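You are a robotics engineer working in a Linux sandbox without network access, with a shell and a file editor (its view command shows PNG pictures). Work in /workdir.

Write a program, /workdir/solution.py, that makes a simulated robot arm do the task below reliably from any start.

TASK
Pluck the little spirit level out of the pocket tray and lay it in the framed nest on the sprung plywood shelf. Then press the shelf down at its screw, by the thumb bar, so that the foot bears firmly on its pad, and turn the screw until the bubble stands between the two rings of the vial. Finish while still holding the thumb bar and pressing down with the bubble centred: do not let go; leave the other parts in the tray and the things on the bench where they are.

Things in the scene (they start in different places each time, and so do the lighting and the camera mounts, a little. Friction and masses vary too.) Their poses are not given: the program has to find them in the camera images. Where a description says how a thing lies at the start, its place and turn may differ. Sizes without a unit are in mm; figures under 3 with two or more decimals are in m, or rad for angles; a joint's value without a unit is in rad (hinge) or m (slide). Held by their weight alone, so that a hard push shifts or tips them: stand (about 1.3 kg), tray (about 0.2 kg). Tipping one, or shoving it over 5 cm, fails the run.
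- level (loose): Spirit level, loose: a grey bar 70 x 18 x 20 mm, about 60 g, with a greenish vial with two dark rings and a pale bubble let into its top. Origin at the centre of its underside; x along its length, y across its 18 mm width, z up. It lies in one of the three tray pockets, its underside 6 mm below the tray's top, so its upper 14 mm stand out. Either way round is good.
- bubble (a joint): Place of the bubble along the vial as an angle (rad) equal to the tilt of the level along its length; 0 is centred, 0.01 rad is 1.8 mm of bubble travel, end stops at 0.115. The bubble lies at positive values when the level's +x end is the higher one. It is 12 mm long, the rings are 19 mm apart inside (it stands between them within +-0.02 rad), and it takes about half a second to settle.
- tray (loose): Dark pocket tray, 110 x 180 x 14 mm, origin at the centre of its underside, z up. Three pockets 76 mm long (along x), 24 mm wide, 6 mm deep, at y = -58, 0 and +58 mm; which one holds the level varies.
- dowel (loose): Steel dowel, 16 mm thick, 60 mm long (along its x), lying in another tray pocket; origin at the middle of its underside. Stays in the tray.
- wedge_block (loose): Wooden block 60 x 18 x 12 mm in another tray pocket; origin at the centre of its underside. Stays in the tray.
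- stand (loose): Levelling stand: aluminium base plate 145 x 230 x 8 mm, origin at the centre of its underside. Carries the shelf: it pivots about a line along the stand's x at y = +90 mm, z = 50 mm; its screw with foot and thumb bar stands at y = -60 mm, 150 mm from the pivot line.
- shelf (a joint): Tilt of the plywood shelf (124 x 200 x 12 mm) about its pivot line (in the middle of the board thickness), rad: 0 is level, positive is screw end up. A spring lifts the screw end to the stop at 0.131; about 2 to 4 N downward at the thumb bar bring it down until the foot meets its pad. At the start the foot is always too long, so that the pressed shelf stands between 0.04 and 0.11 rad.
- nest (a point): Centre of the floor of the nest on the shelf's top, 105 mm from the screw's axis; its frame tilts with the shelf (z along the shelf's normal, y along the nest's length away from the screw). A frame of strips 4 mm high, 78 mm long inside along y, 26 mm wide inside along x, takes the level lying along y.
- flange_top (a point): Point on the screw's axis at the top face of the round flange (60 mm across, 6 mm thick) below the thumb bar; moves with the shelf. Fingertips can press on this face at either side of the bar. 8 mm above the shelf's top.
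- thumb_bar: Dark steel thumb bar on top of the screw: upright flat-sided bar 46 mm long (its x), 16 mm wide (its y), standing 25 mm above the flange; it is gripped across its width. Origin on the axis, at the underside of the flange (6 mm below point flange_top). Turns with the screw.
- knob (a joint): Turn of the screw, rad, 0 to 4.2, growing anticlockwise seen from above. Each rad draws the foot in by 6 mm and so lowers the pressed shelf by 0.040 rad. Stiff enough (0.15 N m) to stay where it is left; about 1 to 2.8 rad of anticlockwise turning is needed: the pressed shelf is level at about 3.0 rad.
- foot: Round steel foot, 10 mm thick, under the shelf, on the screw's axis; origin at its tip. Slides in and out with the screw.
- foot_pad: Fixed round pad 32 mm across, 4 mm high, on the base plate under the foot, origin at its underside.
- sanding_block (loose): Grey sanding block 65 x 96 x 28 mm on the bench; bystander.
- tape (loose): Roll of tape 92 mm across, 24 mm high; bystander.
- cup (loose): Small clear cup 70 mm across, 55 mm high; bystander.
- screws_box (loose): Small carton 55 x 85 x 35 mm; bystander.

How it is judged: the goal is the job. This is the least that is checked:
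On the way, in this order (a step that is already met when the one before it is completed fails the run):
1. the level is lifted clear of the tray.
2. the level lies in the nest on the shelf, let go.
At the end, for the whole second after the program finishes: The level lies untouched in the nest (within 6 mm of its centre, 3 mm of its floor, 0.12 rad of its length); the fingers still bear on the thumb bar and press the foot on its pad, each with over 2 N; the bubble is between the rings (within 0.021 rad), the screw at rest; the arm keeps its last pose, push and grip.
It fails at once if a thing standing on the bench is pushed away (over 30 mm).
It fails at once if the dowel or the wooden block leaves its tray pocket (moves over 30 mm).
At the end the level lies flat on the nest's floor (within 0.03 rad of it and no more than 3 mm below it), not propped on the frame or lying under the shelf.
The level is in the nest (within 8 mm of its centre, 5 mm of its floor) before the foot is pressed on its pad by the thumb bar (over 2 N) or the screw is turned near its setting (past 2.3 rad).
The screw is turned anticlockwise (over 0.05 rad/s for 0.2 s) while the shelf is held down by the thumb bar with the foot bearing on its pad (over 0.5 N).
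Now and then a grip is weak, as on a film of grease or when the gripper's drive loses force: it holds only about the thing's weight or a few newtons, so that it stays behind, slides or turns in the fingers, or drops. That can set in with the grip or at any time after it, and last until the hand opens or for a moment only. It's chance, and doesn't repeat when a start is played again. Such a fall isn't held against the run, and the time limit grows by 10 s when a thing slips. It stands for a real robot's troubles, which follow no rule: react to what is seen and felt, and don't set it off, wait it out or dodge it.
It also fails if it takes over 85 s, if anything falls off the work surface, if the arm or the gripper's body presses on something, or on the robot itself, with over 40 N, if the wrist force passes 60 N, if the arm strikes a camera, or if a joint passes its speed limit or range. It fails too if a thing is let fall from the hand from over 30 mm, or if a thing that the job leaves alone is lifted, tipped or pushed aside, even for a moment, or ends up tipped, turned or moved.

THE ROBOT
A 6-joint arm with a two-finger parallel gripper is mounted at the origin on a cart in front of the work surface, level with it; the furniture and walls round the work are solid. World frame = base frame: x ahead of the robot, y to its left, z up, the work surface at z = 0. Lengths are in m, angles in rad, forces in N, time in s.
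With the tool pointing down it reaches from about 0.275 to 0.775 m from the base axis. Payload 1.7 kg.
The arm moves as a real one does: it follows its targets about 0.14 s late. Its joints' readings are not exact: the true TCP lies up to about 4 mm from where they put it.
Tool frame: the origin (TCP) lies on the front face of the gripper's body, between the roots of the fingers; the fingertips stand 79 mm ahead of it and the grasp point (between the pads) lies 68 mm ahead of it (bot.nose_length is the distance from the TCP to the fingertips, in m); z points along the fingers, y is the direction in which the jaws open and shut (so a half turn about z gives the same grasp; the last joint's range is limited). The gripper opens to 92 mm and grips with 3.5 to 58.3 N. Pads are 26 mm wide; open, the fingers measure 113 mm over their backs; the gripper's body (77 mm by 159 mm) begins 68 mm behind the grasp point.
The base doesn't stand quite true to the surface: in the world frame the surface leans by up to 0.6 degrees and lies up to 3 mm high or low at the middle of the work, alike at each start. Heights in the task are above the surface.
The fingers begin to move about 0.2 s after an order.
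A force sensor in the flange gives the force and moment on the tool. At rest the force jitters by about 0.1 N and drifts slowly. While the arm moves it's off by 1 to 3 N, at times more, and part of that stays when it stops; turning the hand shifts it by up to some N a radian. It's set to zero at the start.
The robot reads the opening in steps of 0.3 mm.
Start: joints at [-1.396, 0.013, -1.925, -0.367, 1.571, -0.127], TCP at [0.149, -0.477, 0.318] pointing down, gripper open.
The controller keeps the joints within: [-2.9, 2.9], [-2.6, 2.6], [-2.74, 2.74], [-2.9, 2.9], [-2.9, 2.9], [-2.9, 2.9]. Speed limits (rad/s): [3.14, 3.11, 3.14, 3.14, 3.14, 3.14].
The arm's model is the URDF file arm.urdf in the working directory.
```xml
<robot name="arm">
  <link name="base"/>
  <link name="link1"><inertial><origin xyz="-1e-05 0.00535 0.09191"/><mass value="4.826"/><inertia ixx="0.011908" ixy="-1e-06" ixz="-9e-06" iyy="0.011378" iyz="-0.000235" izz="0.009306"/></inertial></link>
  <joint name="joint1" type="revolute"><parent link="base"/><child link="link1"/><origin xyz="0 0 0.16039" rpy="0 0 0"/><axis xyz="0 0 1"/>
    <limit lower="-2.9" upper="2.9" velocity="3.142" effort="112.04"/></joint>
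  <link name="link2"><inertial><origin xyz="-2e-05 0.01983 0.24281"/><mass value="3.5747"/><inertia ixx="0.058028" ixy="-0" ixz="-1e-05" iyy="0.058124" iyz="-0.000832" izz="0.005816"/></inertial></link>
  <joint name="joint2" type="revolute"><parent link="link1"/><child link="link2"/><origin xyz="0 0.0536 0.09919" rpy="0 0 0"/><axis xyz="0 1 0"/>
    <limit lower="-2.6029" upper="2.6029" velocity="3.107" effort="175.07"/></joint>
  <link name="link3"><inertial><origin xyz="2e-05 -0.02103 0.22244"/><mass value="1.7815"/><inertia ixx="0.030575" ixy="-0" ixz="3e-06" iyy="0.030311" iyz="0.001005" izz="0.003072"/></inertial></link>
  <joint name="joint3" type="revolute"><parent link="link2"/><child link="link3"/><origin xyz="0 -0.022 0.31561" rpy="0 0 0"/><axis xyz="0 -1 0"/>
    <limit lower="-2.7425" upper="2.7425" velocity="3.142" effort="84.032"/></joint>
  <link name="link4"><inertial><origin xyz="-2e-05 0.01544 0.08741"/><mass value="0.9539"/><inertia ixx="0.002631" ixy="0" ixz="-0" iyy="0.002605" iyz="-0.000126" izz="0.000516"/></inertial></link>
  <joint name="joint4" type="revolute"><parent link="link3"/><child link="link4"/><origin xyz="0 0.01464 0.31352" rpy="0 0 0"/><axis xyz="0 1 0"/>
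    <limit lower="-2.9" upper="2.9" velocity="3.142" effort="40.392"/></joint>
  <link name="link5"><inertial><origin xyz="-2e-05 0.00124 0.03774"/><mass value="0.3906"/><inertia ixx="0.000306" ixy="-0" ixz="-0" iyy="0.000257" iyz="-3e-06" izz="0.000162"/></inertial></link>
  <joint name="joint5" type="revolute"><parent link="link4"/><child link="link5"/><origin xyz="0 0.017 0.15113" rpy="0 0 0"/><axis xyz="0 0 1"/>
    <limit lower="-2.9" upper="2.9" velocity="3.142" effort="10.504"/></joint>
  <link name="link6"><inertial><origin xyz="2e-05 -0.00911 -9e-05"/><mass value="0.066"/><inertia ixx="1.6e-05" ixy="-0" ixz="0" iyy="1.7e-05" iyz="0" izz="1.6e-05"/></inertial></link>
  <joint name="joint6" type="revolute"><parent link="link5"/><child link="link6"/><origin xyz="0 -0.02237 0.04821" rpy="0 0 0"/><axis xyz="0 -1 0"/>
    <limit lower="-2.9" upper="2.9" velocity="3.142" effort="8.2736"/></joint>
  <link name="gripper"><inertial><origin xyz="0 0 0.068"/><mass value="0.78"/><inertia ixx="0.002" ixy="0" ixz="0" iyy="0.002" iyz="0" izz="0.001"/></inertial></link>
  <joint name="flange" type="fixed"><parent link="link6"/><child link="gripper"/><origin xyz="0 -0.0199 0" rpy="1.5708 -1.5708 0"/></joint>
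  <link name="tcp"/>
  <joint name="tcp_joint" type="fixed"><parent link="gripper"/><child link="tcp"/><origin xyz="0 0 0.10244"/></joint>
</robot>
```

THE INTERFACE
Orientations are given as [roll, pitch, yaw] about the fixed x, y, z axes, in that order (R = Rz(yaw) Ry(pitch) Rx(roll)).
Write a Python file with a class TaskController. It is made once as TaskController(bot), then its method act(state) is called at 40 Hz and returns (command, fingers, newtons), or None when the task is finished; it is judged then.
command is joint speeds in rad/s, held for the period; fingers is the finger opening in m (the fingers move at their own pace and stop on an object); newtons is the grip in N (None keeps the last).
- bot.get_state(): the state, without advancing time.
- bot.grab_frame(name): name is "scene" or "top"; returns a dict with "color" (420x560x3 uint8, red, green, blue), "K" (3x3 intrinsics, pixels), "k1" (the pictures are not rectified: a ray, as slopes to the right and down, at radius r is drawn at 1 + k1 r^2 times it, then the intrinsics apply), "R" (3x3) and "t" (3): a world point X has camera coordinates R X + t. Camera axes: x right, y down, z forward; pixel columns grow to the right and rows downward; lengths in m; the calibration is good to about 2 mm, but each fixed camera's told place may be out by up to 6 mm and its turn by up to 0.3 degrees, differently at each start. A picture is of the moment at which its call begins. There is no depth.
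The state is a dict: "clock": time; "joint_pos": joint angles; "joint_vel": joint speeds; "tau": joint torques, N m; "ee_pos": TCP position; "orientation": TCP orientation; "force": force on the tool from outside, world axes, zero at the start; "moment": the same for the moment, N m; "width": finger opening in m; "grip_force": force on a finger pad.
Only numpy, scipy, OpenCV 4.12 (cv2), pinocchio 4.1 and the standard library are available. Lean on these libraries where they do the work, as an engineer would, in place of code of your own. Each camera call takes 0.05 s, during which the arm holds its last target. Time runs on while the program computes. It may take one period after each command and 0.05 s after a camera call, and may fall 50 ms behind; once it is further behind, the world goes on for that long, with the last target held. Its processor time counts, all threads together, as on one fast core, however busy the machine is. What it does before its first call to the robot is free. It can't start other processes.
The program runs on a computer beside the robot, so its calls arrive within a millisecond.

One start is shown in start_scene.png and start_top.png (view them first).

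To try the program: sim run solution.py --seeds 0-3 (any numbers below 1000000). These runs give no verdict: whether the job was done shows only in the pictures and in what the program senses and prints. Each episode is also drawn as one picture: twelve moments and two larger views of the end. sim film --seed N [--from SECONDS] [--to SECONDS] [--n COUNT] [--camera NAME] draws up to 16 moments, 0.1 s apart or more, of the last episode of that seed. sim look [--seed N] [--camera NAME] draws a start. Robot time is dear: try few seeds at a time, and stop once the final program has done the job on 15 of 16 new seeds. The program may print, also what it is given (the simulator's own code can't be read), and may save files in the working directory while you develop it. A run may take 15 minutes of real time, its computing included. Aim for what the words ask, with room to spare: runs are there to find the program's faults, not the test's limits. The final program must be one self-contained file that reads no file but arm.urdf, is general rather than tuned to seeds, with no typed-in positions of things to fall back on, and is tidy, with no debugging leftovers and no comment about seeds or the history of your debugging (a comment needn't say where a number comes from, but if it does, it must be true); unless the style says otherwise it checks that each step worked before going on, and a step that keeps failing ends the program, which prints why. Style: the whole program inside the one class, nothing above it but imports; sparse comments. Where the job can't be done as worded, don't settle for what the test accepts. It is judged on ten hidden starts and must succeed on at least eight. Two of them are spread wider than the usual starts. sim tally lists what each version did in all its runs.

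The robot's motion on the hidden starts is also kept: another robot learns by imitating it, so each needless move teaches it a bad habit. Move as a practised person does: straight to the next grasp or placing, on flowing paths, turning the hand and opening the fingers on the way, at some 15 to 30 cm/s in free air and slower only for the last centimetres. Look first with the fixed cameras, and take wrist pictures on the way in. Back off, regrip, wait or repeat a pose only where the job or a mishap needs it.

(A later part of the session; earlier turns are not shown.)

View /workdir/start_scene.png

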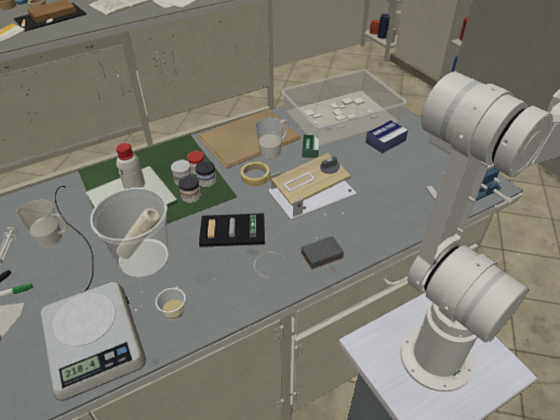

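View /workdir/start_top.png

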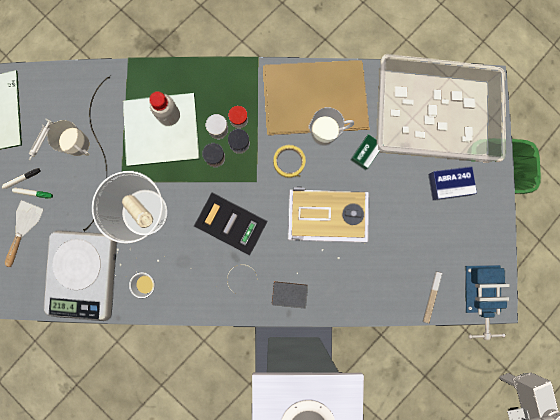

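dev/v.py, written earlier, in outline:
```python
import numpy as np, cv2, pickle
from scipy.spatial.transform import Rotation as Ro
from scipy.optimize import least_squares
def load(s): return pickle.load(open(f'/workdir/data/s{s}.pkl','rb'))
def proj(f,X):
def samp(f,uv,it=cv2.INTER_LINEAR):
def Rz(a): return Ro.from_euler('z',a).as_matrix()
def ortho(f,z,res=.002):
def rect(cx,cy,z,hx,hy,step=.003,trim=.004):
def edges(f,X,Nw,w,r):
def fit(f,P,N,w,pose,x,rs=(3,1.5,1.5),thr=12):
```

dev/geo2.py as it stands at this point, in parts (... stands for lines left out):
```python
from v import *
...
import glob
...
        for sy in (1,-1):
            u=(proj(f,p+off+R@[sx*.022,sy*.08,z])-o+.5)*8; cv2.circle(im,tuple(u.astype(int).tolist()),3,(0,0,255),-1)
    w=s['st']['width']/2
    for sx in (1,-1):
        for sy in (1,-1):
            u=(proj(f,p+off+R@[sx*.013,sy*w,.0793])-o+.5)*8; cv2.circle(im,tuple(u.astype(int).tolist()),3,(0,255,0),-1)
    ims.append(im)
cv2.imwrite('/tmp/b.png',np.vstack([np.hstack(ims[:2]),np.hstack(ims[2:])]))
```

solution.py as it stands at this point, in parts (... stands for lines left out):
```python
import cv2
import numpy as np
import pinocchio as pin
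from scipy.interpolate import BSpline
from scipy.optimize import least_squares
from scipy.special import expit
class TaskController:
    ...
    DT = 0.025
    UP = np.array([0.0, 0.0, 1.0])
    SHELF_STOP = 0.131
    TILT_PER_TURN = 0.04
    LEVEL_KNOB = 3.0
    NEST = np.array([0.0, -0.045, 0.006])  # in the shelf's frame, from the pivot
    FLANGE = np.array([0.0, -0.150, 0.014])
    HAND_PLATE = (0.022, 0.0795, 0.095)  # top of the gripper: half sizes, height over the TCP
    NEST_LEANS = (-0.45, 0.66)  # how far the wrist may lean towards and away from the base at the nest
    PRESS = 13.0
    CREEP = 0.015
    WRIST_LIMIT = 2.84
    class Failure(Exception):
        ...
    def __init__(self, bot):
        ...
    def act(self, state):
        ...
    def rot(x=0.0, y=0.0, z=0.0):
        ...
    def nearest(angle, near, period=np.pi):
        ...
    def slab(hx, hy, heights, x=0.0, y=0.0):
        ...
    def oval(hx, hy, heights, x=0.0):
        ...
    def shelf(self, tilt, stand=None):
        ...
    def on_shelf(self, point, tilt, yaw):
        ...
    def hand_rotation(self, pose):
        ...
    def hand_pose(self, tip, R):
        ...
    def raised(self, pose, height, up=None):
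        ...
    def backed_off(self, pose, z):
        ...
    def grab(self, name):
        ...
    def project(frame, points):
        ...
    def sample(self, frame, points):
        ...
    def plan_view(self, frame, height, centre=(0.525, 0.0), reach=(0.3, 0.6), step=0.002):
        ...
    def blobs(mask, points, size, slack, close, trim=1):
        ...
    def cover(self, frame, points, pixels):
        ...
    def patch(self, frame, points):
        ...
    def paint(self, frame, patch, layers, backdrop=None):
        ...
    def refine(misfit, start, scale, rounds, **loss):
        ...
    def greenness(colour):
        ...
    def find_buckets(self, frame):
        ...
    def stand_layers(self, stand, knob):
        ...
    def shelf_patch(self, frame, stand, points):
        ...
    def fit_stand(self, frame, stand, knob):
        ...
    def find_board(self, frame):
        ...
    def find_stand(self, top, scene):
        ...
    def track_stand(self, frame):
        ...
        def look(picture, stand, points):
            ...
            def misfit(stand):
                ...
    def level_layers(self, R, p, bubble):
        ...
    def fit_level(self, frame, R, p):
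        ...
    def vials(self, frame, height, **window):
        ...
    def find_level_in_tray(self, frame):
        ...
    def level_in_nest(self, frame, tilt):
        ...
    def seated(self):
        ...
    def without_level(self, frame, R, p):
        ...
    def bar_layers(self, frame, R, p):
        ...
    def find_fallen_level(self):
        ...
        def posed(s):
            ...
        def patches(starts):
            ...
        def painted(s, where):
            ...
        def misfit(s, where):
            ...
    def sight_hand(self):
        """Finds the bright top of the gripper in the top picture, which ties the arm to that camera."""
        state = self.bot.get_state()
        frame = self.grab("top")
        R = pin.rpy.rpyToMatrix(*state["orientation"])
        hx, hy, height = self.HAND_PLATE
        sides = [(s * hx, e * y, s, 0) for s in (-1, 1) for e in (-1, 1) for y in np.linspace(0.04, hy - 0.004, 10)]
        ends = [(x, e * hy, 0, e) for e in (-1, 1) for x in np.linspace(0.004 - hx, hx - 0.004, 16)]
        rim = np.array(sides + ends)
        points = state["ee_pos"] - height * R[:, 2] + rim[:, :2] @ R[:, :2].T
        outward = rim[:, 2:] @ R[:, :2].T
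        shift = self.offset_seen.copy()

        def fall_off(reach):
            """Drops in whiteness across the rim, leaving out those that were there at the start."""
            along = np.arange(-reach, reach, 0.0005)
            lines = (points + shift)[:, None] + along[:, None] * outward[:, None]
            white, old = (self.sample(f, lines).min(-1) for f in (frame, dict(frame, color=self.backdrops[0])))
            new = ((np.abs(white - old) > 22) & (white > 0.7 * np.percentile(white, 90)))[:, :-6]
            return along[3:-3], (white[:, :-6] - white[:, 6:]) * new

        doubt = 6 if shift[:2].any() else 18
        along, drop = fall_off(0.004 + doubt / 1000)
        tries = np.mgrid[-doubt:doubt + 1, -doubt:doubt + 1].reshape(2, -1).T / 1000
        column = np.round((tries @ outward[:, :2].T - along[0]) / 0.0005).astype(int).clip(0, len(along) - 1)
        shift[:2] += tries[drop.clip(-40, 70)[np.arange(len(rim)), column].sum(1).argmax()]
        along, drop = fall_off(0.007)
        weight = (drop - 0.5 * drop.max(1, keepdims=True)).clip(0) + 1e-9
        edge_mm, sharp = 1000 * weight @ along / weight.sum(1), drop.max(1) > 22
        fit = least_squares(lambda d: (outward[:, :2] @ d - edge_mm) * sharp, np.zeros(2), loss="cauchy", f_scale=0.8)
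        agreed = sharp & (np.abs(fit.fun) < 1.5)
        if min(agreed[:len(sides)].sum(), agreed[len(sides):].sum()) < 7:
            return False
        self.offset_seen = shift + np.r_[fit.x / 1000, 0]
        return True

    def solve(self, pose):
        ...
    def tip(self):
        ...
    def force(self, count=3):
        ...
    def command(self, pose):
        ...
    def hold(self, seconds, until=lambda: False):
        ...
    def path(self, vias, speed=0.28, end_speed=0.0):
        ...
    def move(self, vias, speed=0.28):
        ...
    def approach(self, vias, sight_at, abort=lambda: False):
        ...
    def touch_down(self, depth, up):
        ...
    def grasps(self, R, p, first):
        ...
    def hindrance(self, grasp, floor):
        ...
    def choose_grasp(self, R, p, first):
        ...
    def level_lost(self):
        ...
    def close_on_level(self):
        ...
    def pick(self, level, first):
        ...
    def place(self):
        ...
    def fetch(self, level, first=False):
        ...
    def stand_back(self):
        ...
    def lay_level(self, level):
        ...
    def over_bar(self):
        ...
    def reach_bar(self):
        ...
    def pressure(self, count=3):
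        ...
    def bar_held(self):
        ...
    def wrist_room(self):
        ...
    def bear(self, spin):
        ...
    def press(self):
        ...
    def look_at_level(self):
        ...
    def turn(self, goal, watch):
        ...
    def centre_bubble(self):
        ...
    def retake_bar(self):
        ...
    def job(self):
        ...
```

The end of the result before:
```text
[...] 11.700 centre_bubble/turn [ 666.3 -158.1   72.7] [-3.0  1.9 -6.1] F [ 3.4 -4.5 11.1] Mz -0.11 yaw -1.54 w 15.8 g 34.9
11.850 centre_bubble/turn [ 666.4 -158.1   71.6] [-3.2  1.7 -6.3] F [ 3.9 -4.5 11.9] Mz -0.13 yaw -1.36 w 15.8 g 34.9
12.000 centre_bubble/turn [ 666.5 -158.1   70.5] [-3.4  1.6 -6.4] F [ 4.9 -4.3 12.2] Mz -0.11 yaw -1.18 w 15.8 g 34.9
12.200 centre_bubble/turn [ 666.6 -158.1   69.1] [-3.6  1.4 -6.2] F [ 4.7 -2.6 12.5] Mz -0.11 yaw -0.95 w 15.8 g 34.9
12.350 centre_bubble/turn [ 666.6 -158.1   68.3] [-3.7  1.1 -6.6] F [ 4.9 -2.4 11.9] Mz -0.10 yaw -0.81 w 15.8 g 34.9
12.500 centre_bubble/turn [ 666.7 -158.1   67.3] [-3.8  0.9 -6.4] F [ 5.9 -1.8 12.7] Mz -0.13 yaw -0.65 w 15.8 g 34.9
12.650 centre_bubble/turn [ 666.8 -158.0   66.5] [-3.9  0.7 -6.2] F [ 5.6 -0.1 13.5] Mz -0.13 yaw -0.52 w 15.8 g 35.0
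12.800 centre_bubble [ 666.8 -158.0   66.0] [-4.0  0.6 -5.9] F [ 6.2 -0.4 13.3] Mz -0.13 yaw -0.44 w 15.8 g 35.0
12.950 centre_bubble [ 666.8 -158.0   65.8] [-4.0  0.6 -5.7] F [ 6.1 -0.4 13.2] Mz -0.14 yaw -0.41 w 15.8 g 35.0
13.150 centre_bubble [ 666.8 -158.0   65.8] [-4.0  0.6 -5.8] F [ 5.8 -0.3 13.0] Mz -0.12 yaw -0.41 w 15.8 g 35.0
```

```bash
cd /workdir/dev; cat sg.py; cat wrap.txt; python3 sg.py
```

```text
import sys,time,os,glob; sys.path.insert(0,'/workdir'); os.chdir('/workdir')
from v import *
from solution import TaskController
ims=[]; show=[int(a) for a in sys.argv[1:]]
for s in sorted(int(os.path.basename(p)[1:-4]) for p in glob.glob('data/r[0-9]*.pkl')):
    d=pickle.load(open(f'data/r{s}.pkl','rb')); cur=[d['shots'][0]]
    class B:
        nose_length=.0793
        def grab_frame(s,n): return cur[0][2]
        def get_state(s): return cur[0][1]
    c=TaskController(B()); c.backdrops=[c.grab('top')['color']]; out=''
    T=np.array([l['st']['clock'] for l in d['log']])
    for sh in d['shots'][2:]:
        l=d['log'][min(np.searchsorted(T,sh[1]['clock']+.03),len(T)-1)]
        if sh[0]!='top' or not l['ph'].endswith('approach') and 'reach_bar' not in l['ph']: continue
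        cur[0]=sh; ok=c.sight_hand(); out+=' %s%s'%('' if ok else 'X',(c.offset_seen[:2]*1e3).round(1))
        if s in show:
            st=sh[1]; R=Ro.from_euler('xyz',st['orientation']).as_matrix(); u,v=np.meshgrid(np.arange(-50,50,.3),np.arange(-105,105,.3))
            im=samp(c.latest['top'],proj(sh[2],st['ee_pos']+c.offset_seen+np.stack([u,v,0*u-95],-1)/1e3@R.T),cv2.INTER_CUBIC).clip(0,255).astype('u1')[...,::-1].copy()
            cv2.rectangle(im,(93,85),(240,615),(0,0,255)); ims.append(im)
        c.offset_seen[2]=-.0042
    print(s,out)
if ims: ims=(ims+[ims[0]*0]*12)[:12]; cv2.imwrite('/tmp/a.png',np.vstack([np.hstack(ims[:6]),np.hstack(ims[6:])]))

import pickle, hashlib, time
Base = TaskController
class Spy:
    def __init__(s, bot, c): s.b=bot; s.c=c; s.nose_length=bot.nose_length; s.shots=[]
    def get_state(s): return s.b.get_state()
    def grab_frame(s, n):
        st=s.b.get_state(); f=s.b.grab_frame(n); s.shots.append((n,st,f)); return f
class TaskController(Base):
    def __init__(s, bot):
        Base.__init__(s, Spy(bot, s)); s.log=[]
    def say(s,*a): print('%.2f'%s.bot.get_state()['clock'],*a)
    def sight_hand(s):
        r=Base.sight_hand(s); s.say('sight',r,(s.offset_seen*1e3).round(1)); return r
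    def level_in_nest(s,f,tilt):
        r=Base.level_in_nest(s,f,tilt)
        if r:
            R,p=s.shelf(tilt); s.say('nest',((R.T@(r[1]-p)-s.NEST)*1e3).round(1)[:2],'yaw %.3f bubble %s tilt %.3f knob %.2f'%((R.T@r[0])[0,0],r[2] and round(r[2],4),tilt,s.knob))
        else: s.say('nest none')
        return r
    def find_fallen_level(s):
        r=Base.find_fallen_level(s); r and s.say('fallen',r[1].round(4),'x',r[0][:,0].round(2),'z',r[0][:,2].round(2)); return r
    def choose_grasp(s,*a):
        r=Base.choose_grasp(s,*a)
        if not a[2] or r.get('shift',1)!=0: s.say('grasp',{k:np.round(v,3).tolist() for k,v in r.items() if k!='up'})
        return r
    def act(s, st):
        try: r=Base.act(s,st)
        except Exception:
            import traceback; print(traceback.format_exc()); r=None
        g=s.steps; names=[]
        while g is not None and getattr(g,'gi_frame',None): names.append(g.gi_code.co_name); g=g.gi_yieldfrom
        s.log.append(dict(st=st,cmd=r,pose=s.pose.copy(),tip=s.tip(),ph='/'.join(names[1:]),q=s.q.copy()))
        if r is None:
            h=hashlib.md5(s.bot.shots[0][2]['R'].tobytes()).hexdigest()[:6]
            s.say('end maxF %.1f'%max(np.linalg.norm(l['st']['force']) for l in s.log),'F',st['force'].round(1),'w %.4f'%st['width'],'g %.1f'%st['grip_force'],'H',h)
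            pickle.dump(dict(log=s.log,shots=s.bot.shots,stand=getattr(s,'stand',None),bar=getattr(s,'bar',None)),open('data/r_%s.pkl'%h,'wb'))
        return r
0  [3.4 1.5] [2.  0.3] [1.1 0.2]
1  [-4.8  6.5] [-5.1  6.7] [-4.6  6.3] [-4.9  6. ]
2  [2.9 1. ] [4.6 0.4] [ 3.9 -0.7]
3  [-1.2 -3.3] [ 0.4 -3.8] [ 0.7 -4.6]
4  [-5.2  4.7] [-5.6  4.9] [-6.2  5.2]
5  [-1.8  1. ] [-0.9  0.6] [-1.6  1. ]
6  [-3.1 -1. ] [-2.3 -1. ] [-1.6 -1.7]
7  [-4.2 -1. ] [-1.1 -0.9] [-0.8 -1.4]
8  [-1.5 -2.9] [-1.4 -3.8] [-1.2 -5. ] [-1.9 -5.2]
9  [4.5 2.3] [5.1 1.3] [5.5 0.1]
10  [-1.3  1.5] [-0.3  1.2] [-0.5  0.7]
11  [-9.2 -1.9] [-6.2  0.3] [-5.9 -0.7]
12  [-1.9  4. ] [-1.8  3.6] [-2.5  4.9] [-1.2  3.9] [-1.4  3.8]
13  [4.  3.5] [4.7 2.1] [4.1 3.5] [7.4 2.8] [6.7 1.7]
14  [-4.1  6.6] [-2.2  3.6] [-2.5  5.2] [-2.7  5.9] [-2.1  5. ] [-1.5  2.1] [-2.2  5.5] [-2.7  5.8] [-2.2  5.2]
15  [-1.2  0.3] [ 2.  -0.1] [ 2.1 -0.2] [2.2 1.2] [ 2.  -1.2] [2.6 1.5] [2.2 2.2] [2.5 1.8]
16  [-6.4 -3.2] [-5.1 -3.5] [-6.1 -2.6] [-5.2 -3.3] [-6.  -2.4] [-4.6 -4.7] [-4.9 -5.4]
17  [-6.5  3.2] [-5.8  1.1] [-5.7  2.4] [-5.9  2.7] [-5.6  2.1]
18  [0.8 2.8] [1.9 4.9] [1.5 5. ] [1.1 6. ] [1.6 4.9] [1.3 5.9]
19  [0.5 3.8] [3.3 5.5] [2.7 6.7] [3.7 5. ] [2.6 5.8] [2.6 6.7] [2.8 7. ] [3.6 5. ] [2.6 5.8] [2.7 7. ] [2.9 6.9]
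20  [-2.7 -4.9] [-0.7 -6.5] [ 0.5 -7.9]
21  [2.7 5.8] [5.6 3.7] [5.2 2.2]
22  [-3.2 -2.6] [-3.5 -3.8] [-3.5 -4.8]
23  [-0.7 -2.8] [-0.6 -3.4] [-1.3 -3.4]
24  [-4.8  7.6] [-5.9  6.6] [-3.   6.1]
25  [-7.4 -0.6] [-7.5 -0.7] [-5.1 -0.8]
26  [-8.2  3.3] [-6.8  7.2] [-8.4  5.6]
27  [1.5 1.4] [3.5 0.9] X[3.5 0.9]
30  [-7.  -4.9] [-5.2 -3.8] [-6.1 -3.4] [-6.3 -2.6] [-5.8 -2.9]
31  [2.8 1.7] [3.4 0.2] [2.8 1.7] [4.5 1.6] [4.4 0.3] [ 3.2 -1.3] [4. 1.] [4.  1.5] [4.5 0.2]
105  [3.8 6.8] [3.1 7.3] [3.1 6.5]
107  [-4.6 -4.1] [-4.8 -3.3] [-4.7 -3.8]
205  [-2.6  0.6] X[-2.6  0.6] X[-2.6  0.6] [-0.1  0.9] [-0.3  0.6]
```

```bash
cd /workdir/dev; python3 sg.py 205 27 >/dev/null; cat > nb.py <<'P'
import sys,time,os,glob; sys.path.insert(0,'/workdir'); os.chdir('/workdir')
from v import *
import solution
for s in sorted(int(os.path.basename(p)[1:-4]) for p in glob.glob('data/r[0-9]*.pkl')):
    d=pickle.load(open(f'data/r{s}.pkl','rb')); T=np.array([l['st']['clock'] for l in d['log']])
    ph=lambda sh:d['log'][min(np.searchsorted(T,sh[1]['clock']+.03),len(T)-1)]['ph']
    if any('stand_back' in l['ph'] for l in d['log']): continue
    seat=[sh for sh in d['shots'][2:] if 'reach_bar' in ph(sh) and 'retake' not in ph(sh)]
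    cur=[d['shots'][0]]
    class B:
        nose_length=.0793
        def grab_frame(s,n): return cur[0][2]
    c=solution.TaskController(B()); f=c.grab('top'); c.stand=d['stand']; lv=c.find_level_in_tray(f)
    cur[0]=seat[0]; r=c.level_in_nest(c.grab('top'),.131); R,p=c.shelf(.131)
    print(s,d['stand'].round(2),lv[1][:2].round(2),r and ((R.T@(r[1]-p)-c.NEST)*1e3).round(1)[:2], 'cam',(-f['R'].T@f['t']).round(2))
P
python3 nb.py
```

View /tmp/a.png

```text
0 [ 0.44 -0.09 -0.34] [0.58 0.27] [-0.9  0.8] cam [0.53 0.11 1.31]
1 [ 0.53 -0.1   0.31] [0.52 0.17] [ 0.3 -1.3] cam [0.53 0.1  1.31]
2 [ 0.56 -0.18 -0.29] [0.56 0.15] [-1.9  0. ] cam [0.51 0.09 1.34]
3 [ 0.56 -0.09  0.06] [0.53 0.29] [-1.7 -1.8] cam [0.53 0.09 1.33]
4 [ 0.48 -0.21 -0.3 ] [0.43 0.16] [-0.9 -1.1] cam [0.53 0.1  1.31]
5 [ 0.56 -0.12 -0.15] [0.42 0.17] [-1.  -0.5] cam [0.5  0.1  1.34]
6 [ 0.43 -0.18 -0.08] [0.46 0.13] [0.2 0.7] cam [0.51 0.08 1.33]
7 [ 0.6  -0.21 -0.19] [0.5  0.33] [-0.2 -0.1] cam [0.53 0.11 1.31]
8 [ 0.5  -0.16  0.2 ] [0.55 0.27] [-0.5 -0.5] cam [0.5  0.1  1.33]
9 [ 0.63 -0.21  0.19] [0.59 0.21] [-0.7 -0.5] cam [0.5  0.09 1.34]
10 [ 0.55 -0.16 -0.25] [0.48 0.12] [-1.6 -1.5] cam [0.51 0.09 1.34]
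11 [ 0.61 -0.16 -0.33] [0.49 0.18] [-0.8 -2.1] cam [0.5  0.1  1.31]
20 [ 0.63 -0.21  0.02] [0.58 0.15] [-2.1 -2. ] cam [0.53 0.1  1.33]
21 [ 0.66 -0.19 -0.29] [0.5  0.22] [-1.9  0.7] cam [0.53 0.09 1.34]
22 [ 0.56 -0.14  0.1 ] [0.55 0.31] [ 1.2 -0.8] cam [0.53 0.09 1.34]
23 [ 0.52 -0.02 -0.28] [0.46 0.29] [-1.4 -0.6] cam [0.51 0.1  1.34]
24 [ 0.53 -0.06  0.01] [0.5  0.15] [-0.5 -0.5] cam [0.52 0.1  1.32]
25 [ 0.46 -0.11 -0.09] [0.5  0.17] [ 0.4 -1.1] cam [0.51 0.11 1.33]
26 [ 0.47 -0.1   0.15] [0.45 0.36] [-0.6 -1.4] cam [0.5  0.07 1.33]
27 [ 0.62 -0.09 -0.12] [0.55 0.33] [ 1.9 -1.6] cam [0.51 0.09 1.34]
105 [ 0.5  -0.18  0.  ] [0.54 0.3 ] [-0.1 -0.3] cam [0.51 0.11 1.33]
107 [ 0.48 -0.12  0.16] [0.51 0.18] [ 0.2 -2.4] cam [0.5  0.08 1.32]
205 [ 0.68 -0.1  -0.21] [0.51 0.21] [-2.5 -1.4] cam [0.5  0.08 1.31]
```

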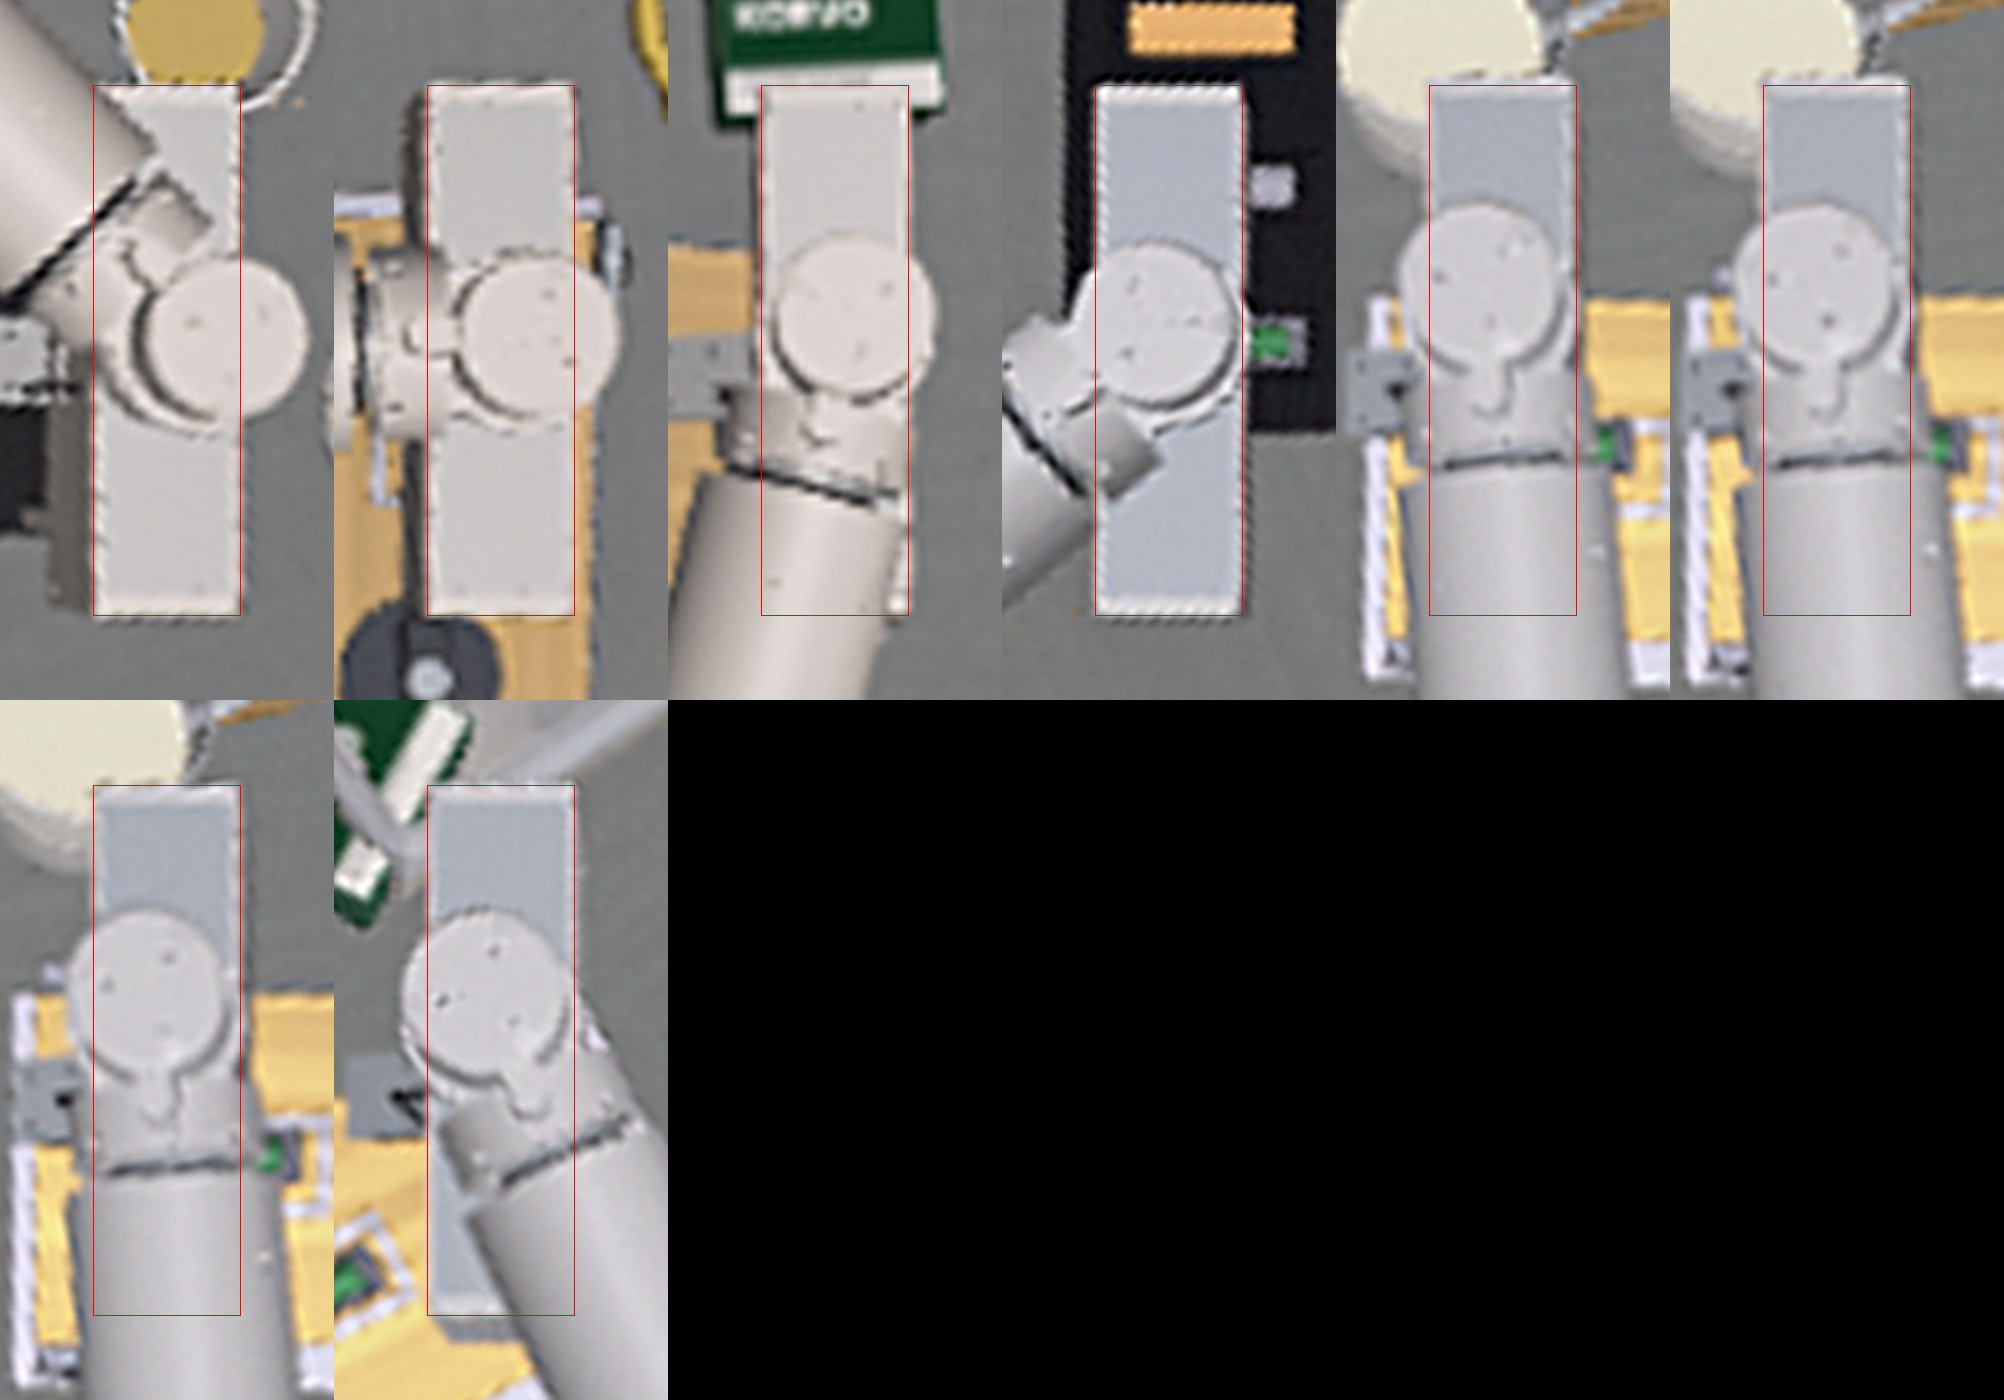

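```bash
cd /workdir/dev; cat > pl.py <<'P'
import sys,time,os,glob; sys.path.insert(0,'/workdir'); os.chdir('/workdir')
from v import *
src=open('solution.py').read().replace("        if min(agreed[:len(sides)]","        self.dbg=(fit.fun,agreed,rim)\n        if min(agreed[:len(sides)]")
ns={}; exec(src,ns); TaskController=ns['TaskController']; E=[];S=[]
for s in sorted(int(os.path.basename(p)[1:-4]) for p in glob.glob('data/r[0-9]*.pkl')):
    d=pickle.load(open(f'data/r{s}.pkl','rb')); cur=[d['shots'][0]]
    class B:
        nose_length=.0793
        def grab_frame(s,n): return cur[0][2]
        def get_state(s): return cur[0][1]
    c=TaskController(B()); c.backdrops=[c.grab('top')['color']]
    T=np.array([l['st']['clock'] for l in d['log']])
    for sh in d['shots'][2:]:
        l=d['log'][min(np.searchsorted(T,sh[1]['clock']+.03),len(T)-1)]
        if sh[0]!='top' or not l['ph'].endswith('approach') and 'reach_bar' not in l['ph']: continue
        cur[0]=sh; ok=c.sight_hand(); c.offset_seen[2]=-.0042; f,a,rim=c.dbg
        a=(f!=0)&(abs(f)<3)
        for k,L in ((2,S),(3,E)):
            m=[a&(rim[:,k]==e) for e in(-1,1)]
            if min(x.sum() for x in m)>=7: L.append(-np.mean([np.median(f[x]) for x in m]))
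print('ends',len(E),np.mean(E),np.std(E),'sides',len(S),np.mean(S),np.std(S))
P
python3 pl.py
```

```text
ends 86 0.31262435694798585 0.3126880542154881 sides 139 0.25388718832200313 0.18024523845048504
```

```bash
cd /workdir; sim run solution.py --seeds 208-211
```

```text
seed 208: ran (14.09 s, 0.07 s of it while the program computed)
  peaks (forces smoothed over 0.04 s; joint_speed as a share of its limit): {'wrist_N': 18.63, 'joint_speed': 0.38}
  printed:
    Done: the bubble is between the rings and the shelf is held down.
seed 209: ran (14.28 s, 0.13 s of it while the program computed)
  peaks (forces smoothed over 0.04 s; joint_speed as a share of its limit): {'wrist_N': 18.36, 'joint_speed': 0.43}
  printed:
    Done: the bubble is between the rings and the shelf is held down.
seed 210: ran (15.02 s, 0.14 s of it while the program computed)
  peaks (forces smoothed over 0.04 s; joint_speed as a share of its limit): {'wrist_N': 16.69, 'joint_speed': 0.39}
  printed:
    Done: the bubble is between the rings and the shelf is held down.
seed 211: ran (14.06 s, 0.13 s of it while the program computed)
  peaks (forces smoothed over 0.04 s; joint_speed as a share of its limit): {'wrist_N': 21.48, 'joint_speed': 0.38}
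  printed:
    Done: the bubble is between the rings and the shelf is held down.
seed 208 drawn, picture: /workdir/pics/film_86_208.png
seed 209 drawn, picture: /workdir/pics/film_86_209.png
seed 210 drawn, picture: /workdir/pics/film_86_210.png
seed 211 drawn, picture: /workdir/pics/film_86_211.png
4 run
```

```bash
cd /workdir; sim run solution.py --seeds 212-215
```

```text
seed 212: ran (15.41 s, 0.13 s of it while the program computed)
  peaks (forces smoothed over 0.04 s; joint_speed as a share of its limit): {'wrist_N': 17.39, 'joint_speed': 0.38}
  printed:
    Done: the bubble is between the rings and the shelf is held down.
seed 213: ran (13.97 s, 0.17 s of it while the program computed)
  peaks (forces smoothed over 0.04 s; joint_speed as a share of its limit): {'wrist_N': 18.79, 'joint_speed': 0.38}
  printed:
    Done: the bubble is between the rings and the shelf is held down.
seed 214: ran (14.12 s, 0.1 s of it while the program computed)
  peaks (forces smoothed over 0.04 s; joint_speed as a share of its limit): {'wrist_N': 17.32, 'joint_speed': 0.38}
  printed:
    Done: the bubble is between the rings and the shelf is held down.
seed 215: ran (15.21 s, 0.21 s of it while the program computed)
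  peaks (forces smoothed over 0.04 s; joint_speed as a share of its limit): {'wrist_N': 15.46, 'joint_speed': 0.45}
  printed:
    Done: the bubble is between the rings and the shelf is held down.
seed 212 drawn, picture: /workdir/pics/film_90_212.png
seed 213 drawn, picture: /workdir/pics/film_90_213.png
seed 214 drawn, picture: /workdir/pics/film_90_214.png
seed 215 drawn, picture: /workdir/pics/film_90_215.png
4 run
```

```bash
cd /workdir; python3 - <<'P'
import cv2,numpy as np
fs=[f'pics/film_{n}_{s}.png' for n,a in((77,200),(81,204),(86,208),(90,212)) for s in range(a,a+4)]
A=[];B=[]
for f in fs:
    im=cv2.imread(f); top=im[675:,:600]; t=top.astype(int)
    wood=((t[...,2]-t[...,0]>60)&(t[...,2]>170)).astype('u1'); wood[:150]=0; wood[330:]=0; wood[:,:270]=0
    wood=cv2.morphologyEx(wood,cv2.MORPH_CLOSE,np.ones((15,15)))
    g=(t[...,1]-np.maximum(t[...,0],t[...,2])>25)&(cv2.erode(wood,np.ones((5,5)))>0)
    y,x=[int(np.median(v)) for v in np.nonzero(g)] if g.any() else (220,370)
    c=cv2.resize(top[y-22:y+22,x-30:x+30],None,fx=7,fy=7,interpolation=cv2.INTER_CUBIC); cv2.putText(c,f[-7:-4],(5,25),0,.8,(0,0,255),2); A.append(c)
    B.append(np.vstack([im[60:200,:300],im[510:650,900:1200]]))
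m=lambda L:np.vstack([np.hstack(L[i:i+4]) for i in range(0,16,4)])
cv2.imwrite('/tmp/a.png',m(A)); cv2.imwrite('/tmp/b.png',cv2.resize(m(B),None,fx=1.5,fy=1.5,interpolation=cv2.INTER_CUBIC))
P
sim tally | tail -25; python3 -m pyflakes solution.py 2>&1 | head; head -8 solution.py; grep -n -i "seed\|pickle\|debug" solution.py
```

View /tmp/a.png

View /tmp/b.png

```text
versions 1-8: 44 runs
version 9, dev/t.py: 3 runs, on seeds 17-19; peak wrist force 18 N, highest fall 0 mm, largest shift of a thing to be left alone 0 mm
version 10, dev/t.py: 1 runs, on seeds 15; peak wrist force 15 N, highest fall 40 mm, largest shift of a thing to be left alone 1 mm
version 11, dev/t.py: 3 runs, on seeds 0-2; peak wrist force 23 N, highest fall 0 mm, largest shift of a thing to be left alone 1 mm
version 12, dev/t.py: 4 runs, on seeds 20-23; peak wrist force 23 N, highest fall 0 mm, largest shift of a thing to be left alone 1 mm
version 13, dev/t.py: 1 runs, on seeds 22; peak wrist force 16 N, highest fall 0 mm, largest shift of a thing to be left alone 0 mm
version 14, dev/t.py: 4 runs, on seeds 24-27; peak wrist force 21 N, highest fall 0 mm, largest shift of a thing to be left alone 1 mm
version 15, dev/t.py: 2 runs, on seeds 30-31; peak wrist force 21 N, highest fall 45 mm, largest shift of a thing to be left alone 1 mm
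version 16, dev/t.py: 1 runs, on seeds 8; peak wrist force 19 N, highest fall 0 mm, largest shift of a thing to be left alone 1 mm
version 17, solution.py: 8 runs, on seeds 100-107; peak wrist force 21 N, highest fall 4 mm, largest shift of a thing to be left alone 2 mm
version 18, dev/t.py: 2 runs, on seeds 105,107; peak wrist force 18 N, highest fall 0 mm, largest shift of a thing to be left alone 1 mm
version 19, solution.py as it stands: 16 runs, on seeds 200-215; peak wrist force 29 N, highest fall 0 mm, largest shift of a thing to be left alone 1 mm
version 20, dev/t.py: 1 runs, on seeds 205; peak wrist force 15 N, highest fall 0 mm, largest shift of a thing to be left alone 1 mm
import cv2
import numpy as np
import pinocchio as pin
from scipy.interpolate import BSpline
from scipy.optimize import least_squares
from scipy.special import expit
```

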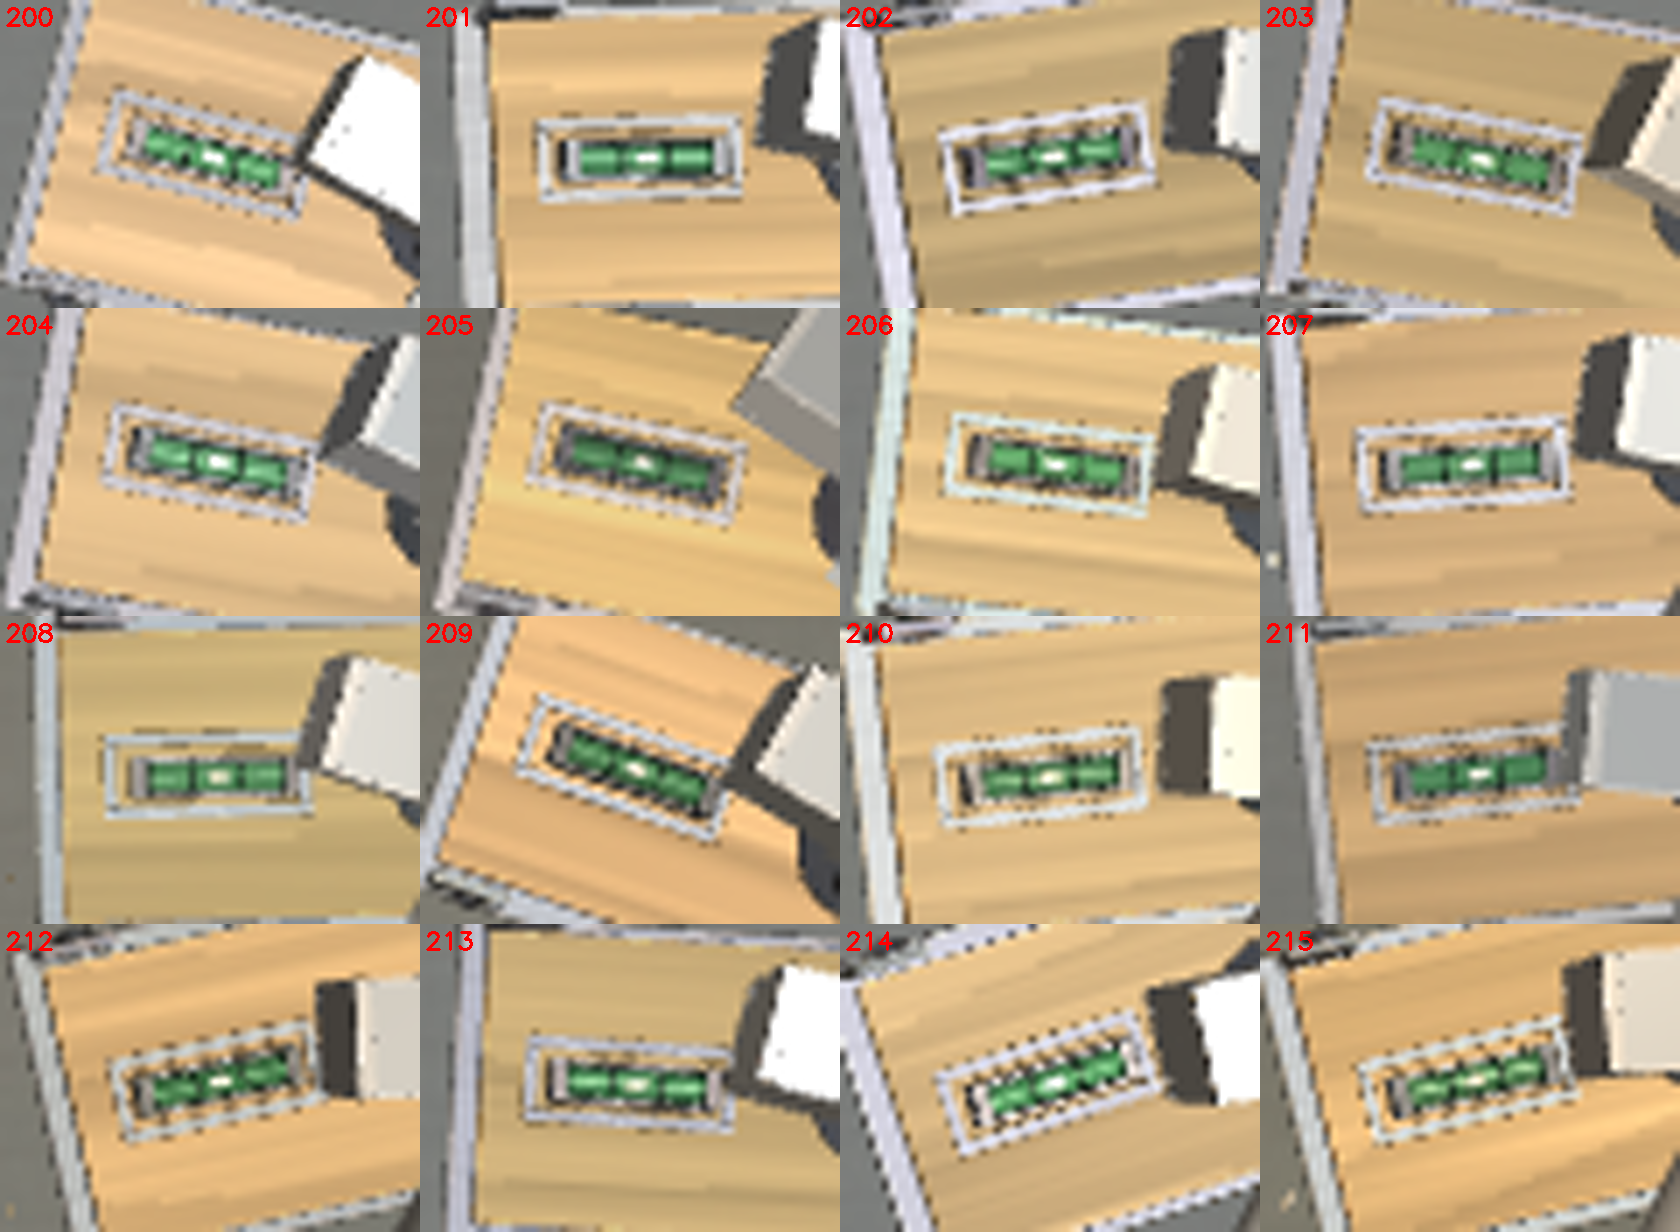

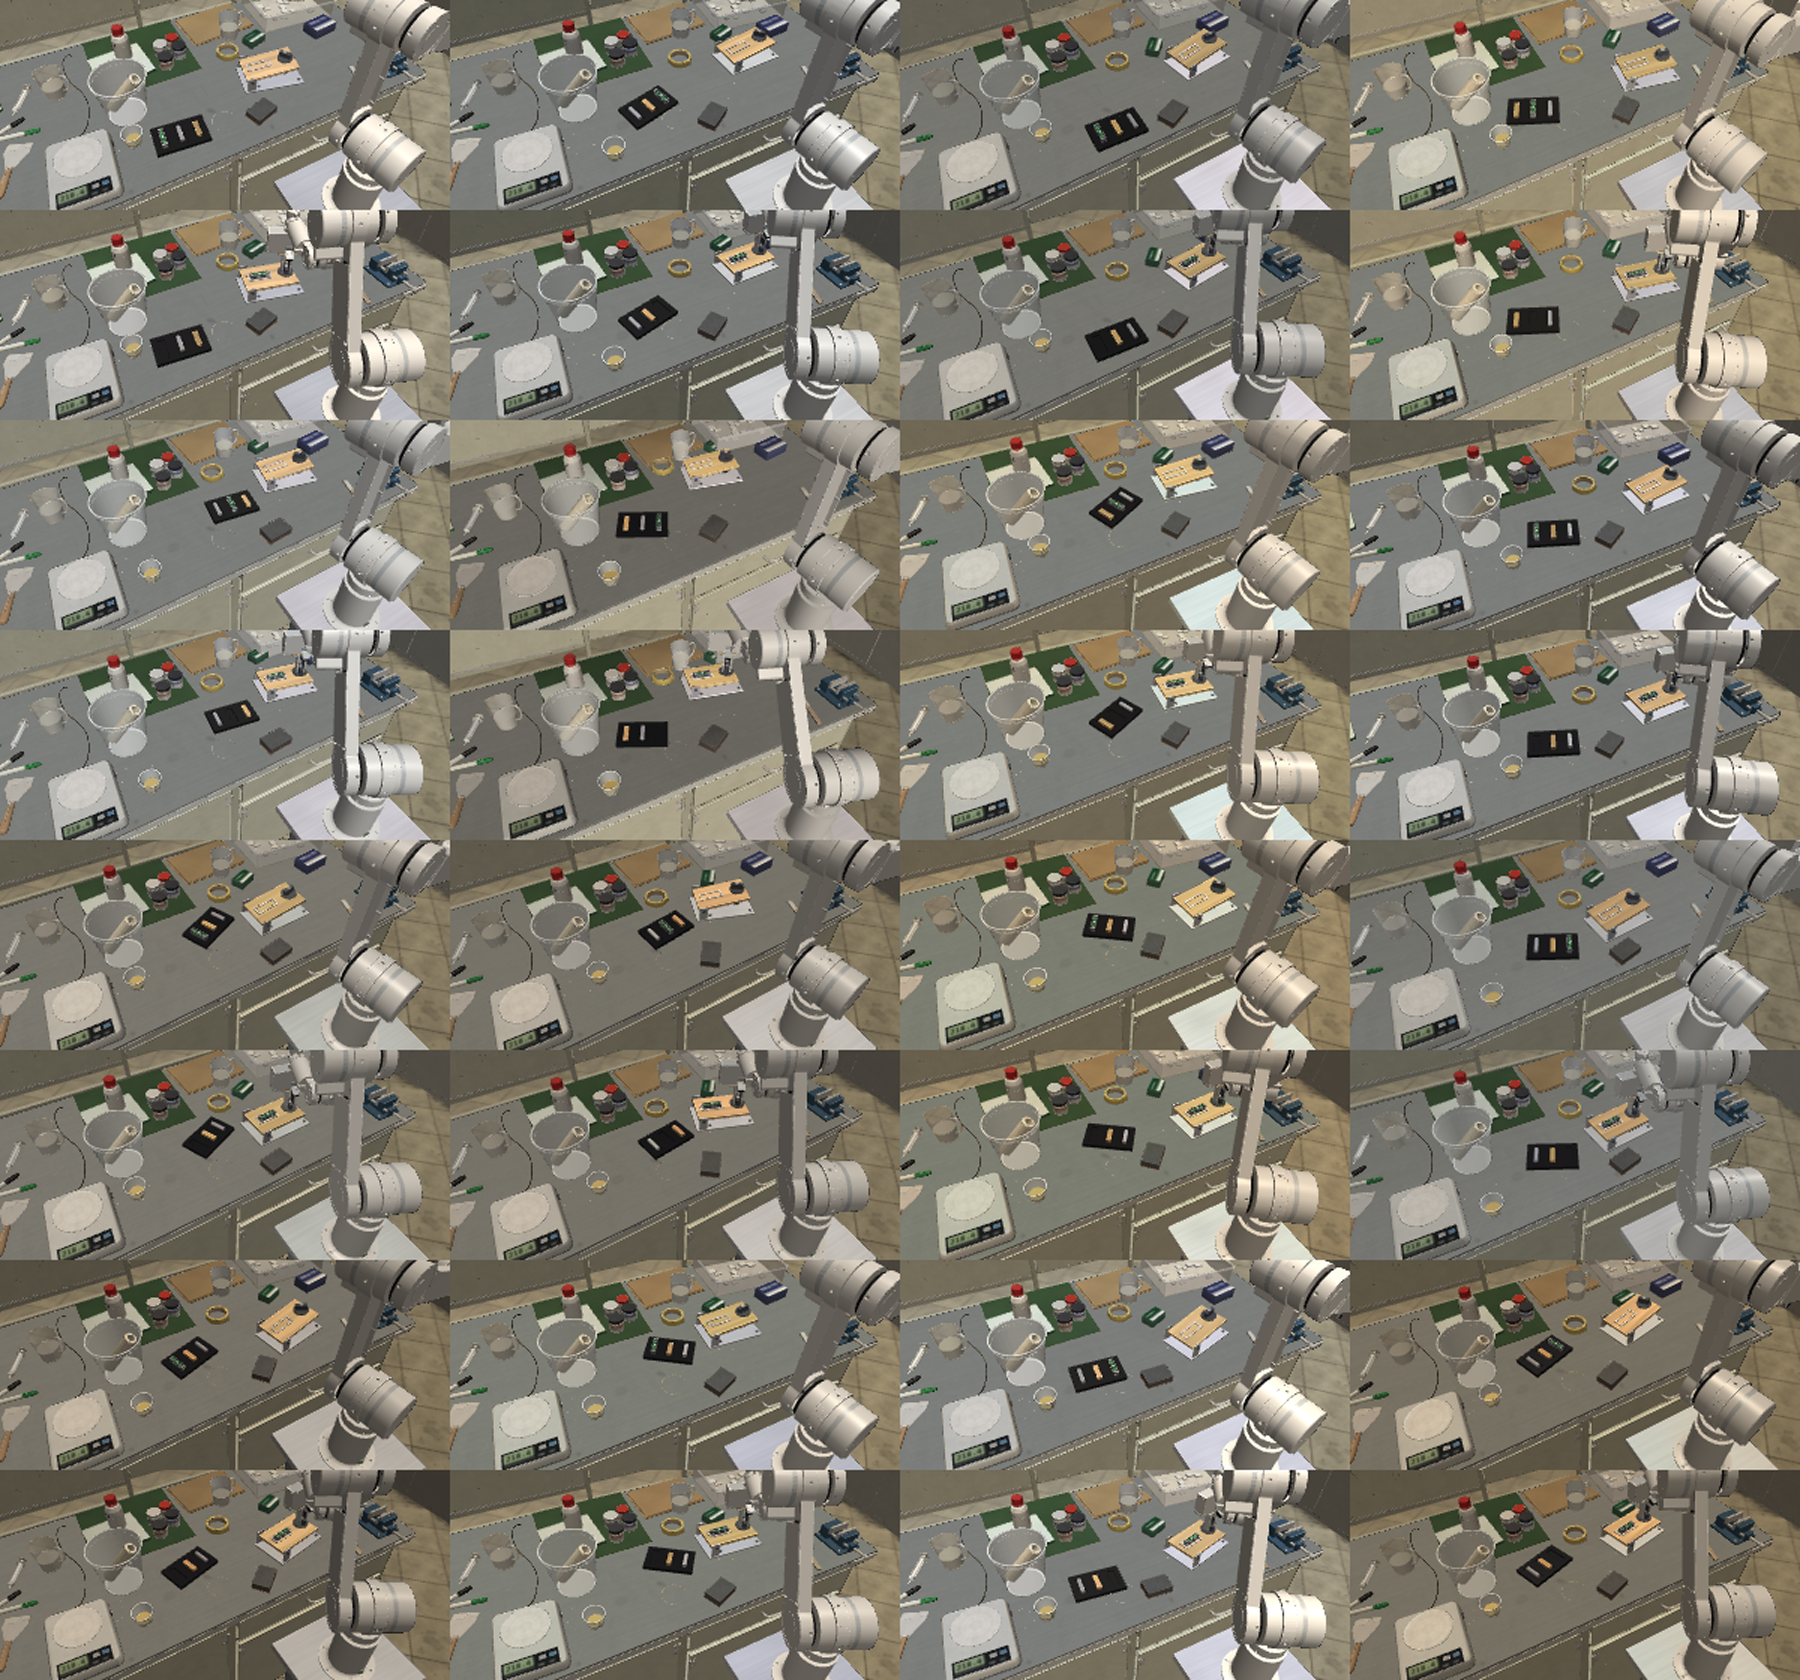

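```bash
cd /workdir/dev; cat > oc.py <<'P'
import sys,os; sys.path.insert(0,'/workdir'); os.chdir('/workdir')
from v import *
import solution,cv2
for s in (0,1,2,3,8,20,21,23,24,25,26,105,205):
    d=pickle.load(open(f'data/r{s}.pkl','rb')); cur=[d['shots'][0]]
    class B:
        nose_length=.0793
        def grab_frame(s,n): return cur[0][2]
    c=solution.TaskController(B()); c.grab('top'); c.stand=d['stand']; cur[0]=d['shots'][-1]; f=c.grab('top'); R,p,b=c.level_in_nest(f,0.0); out='%d y%.2f b %.4f |'%(s,d['stand'][1],b)
    for edge in (.028,.024,.020):
      for col in (65,220):
        px=np.mgrid[:560,:420].reshape(2,-1).T; px=px[np.abs(px-c.project(f,p)).max(1)<40]
        a=c.cover(f,p+c.slab(.03,.03,[.01],x=edge+.03)@R.T,px)[:,None]; im=f['color'].copy(); im[px[:,1],px[:,0]]=im[px[:,1],px[:,0]]*(1-a)+a*col
        r=c.level_in_nest(dict(f,color=im),0.0); out+=' %7s'%('none' if r is None else 'nobub' if r[2] is None else '%.4f'%(r[2]-b))
    print(out)
P
python3 oc.py
```

```text
0 y-0.09 b -0.0002 | -0.0014  0.0034 -0.0023  0.0253 -0.0025  0.0488
1 y-0.10 b 0.0024 | -0.0031  0.0051 -0.0047  0.0236 -0.0050  0.0480
2 y-0.18 b -0.0021 |  0.0003  0.0045  0.0013  0.0292 -0.0003  0.0493
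3 y-0.09 b 0.0033 | -0.0012  0.0034 -0.0066  0.0178 -0.0150  0.0482
8 y-0.16 b 0.0029 | -0.0062  0.0017 -0.0097  0.0136 -0.0121  0.0491
20 y-0.21 b -0.0092 |  0.0026  0.0083  0.0044  0.0180  0.0078    none
21 y-0.19 b -0.0005 |  0.0056  0.0076  0.0108  0.0291  0.0245  0.0596
23 y-0.02 b -0.0052 |  0.0012  0.0093  0.0047    none  0.0004    none
24 y-0.06 b -0.0006 | -0.0047  0.0031 -0.0210  0.0189 -0.0151  0.0517
25 y-0.11 b -0.0039 | -0.0009  0.0025 -0.0032  0.0215 -0.0135  0.0509
26 y-0.10 b -0.0060 | -0.0023  0.0021 -0.0063  0.0133 -0.0145  0.0496
105 y-0.18 b -0.0043 | -0.0111  0.0013 -0.0132  0.0166 -0.0131  0.0230
205 y-0.10 b -0.0028 |  0.0010  0.0045  0.0056  0.0334  0.0187  0.0456
```

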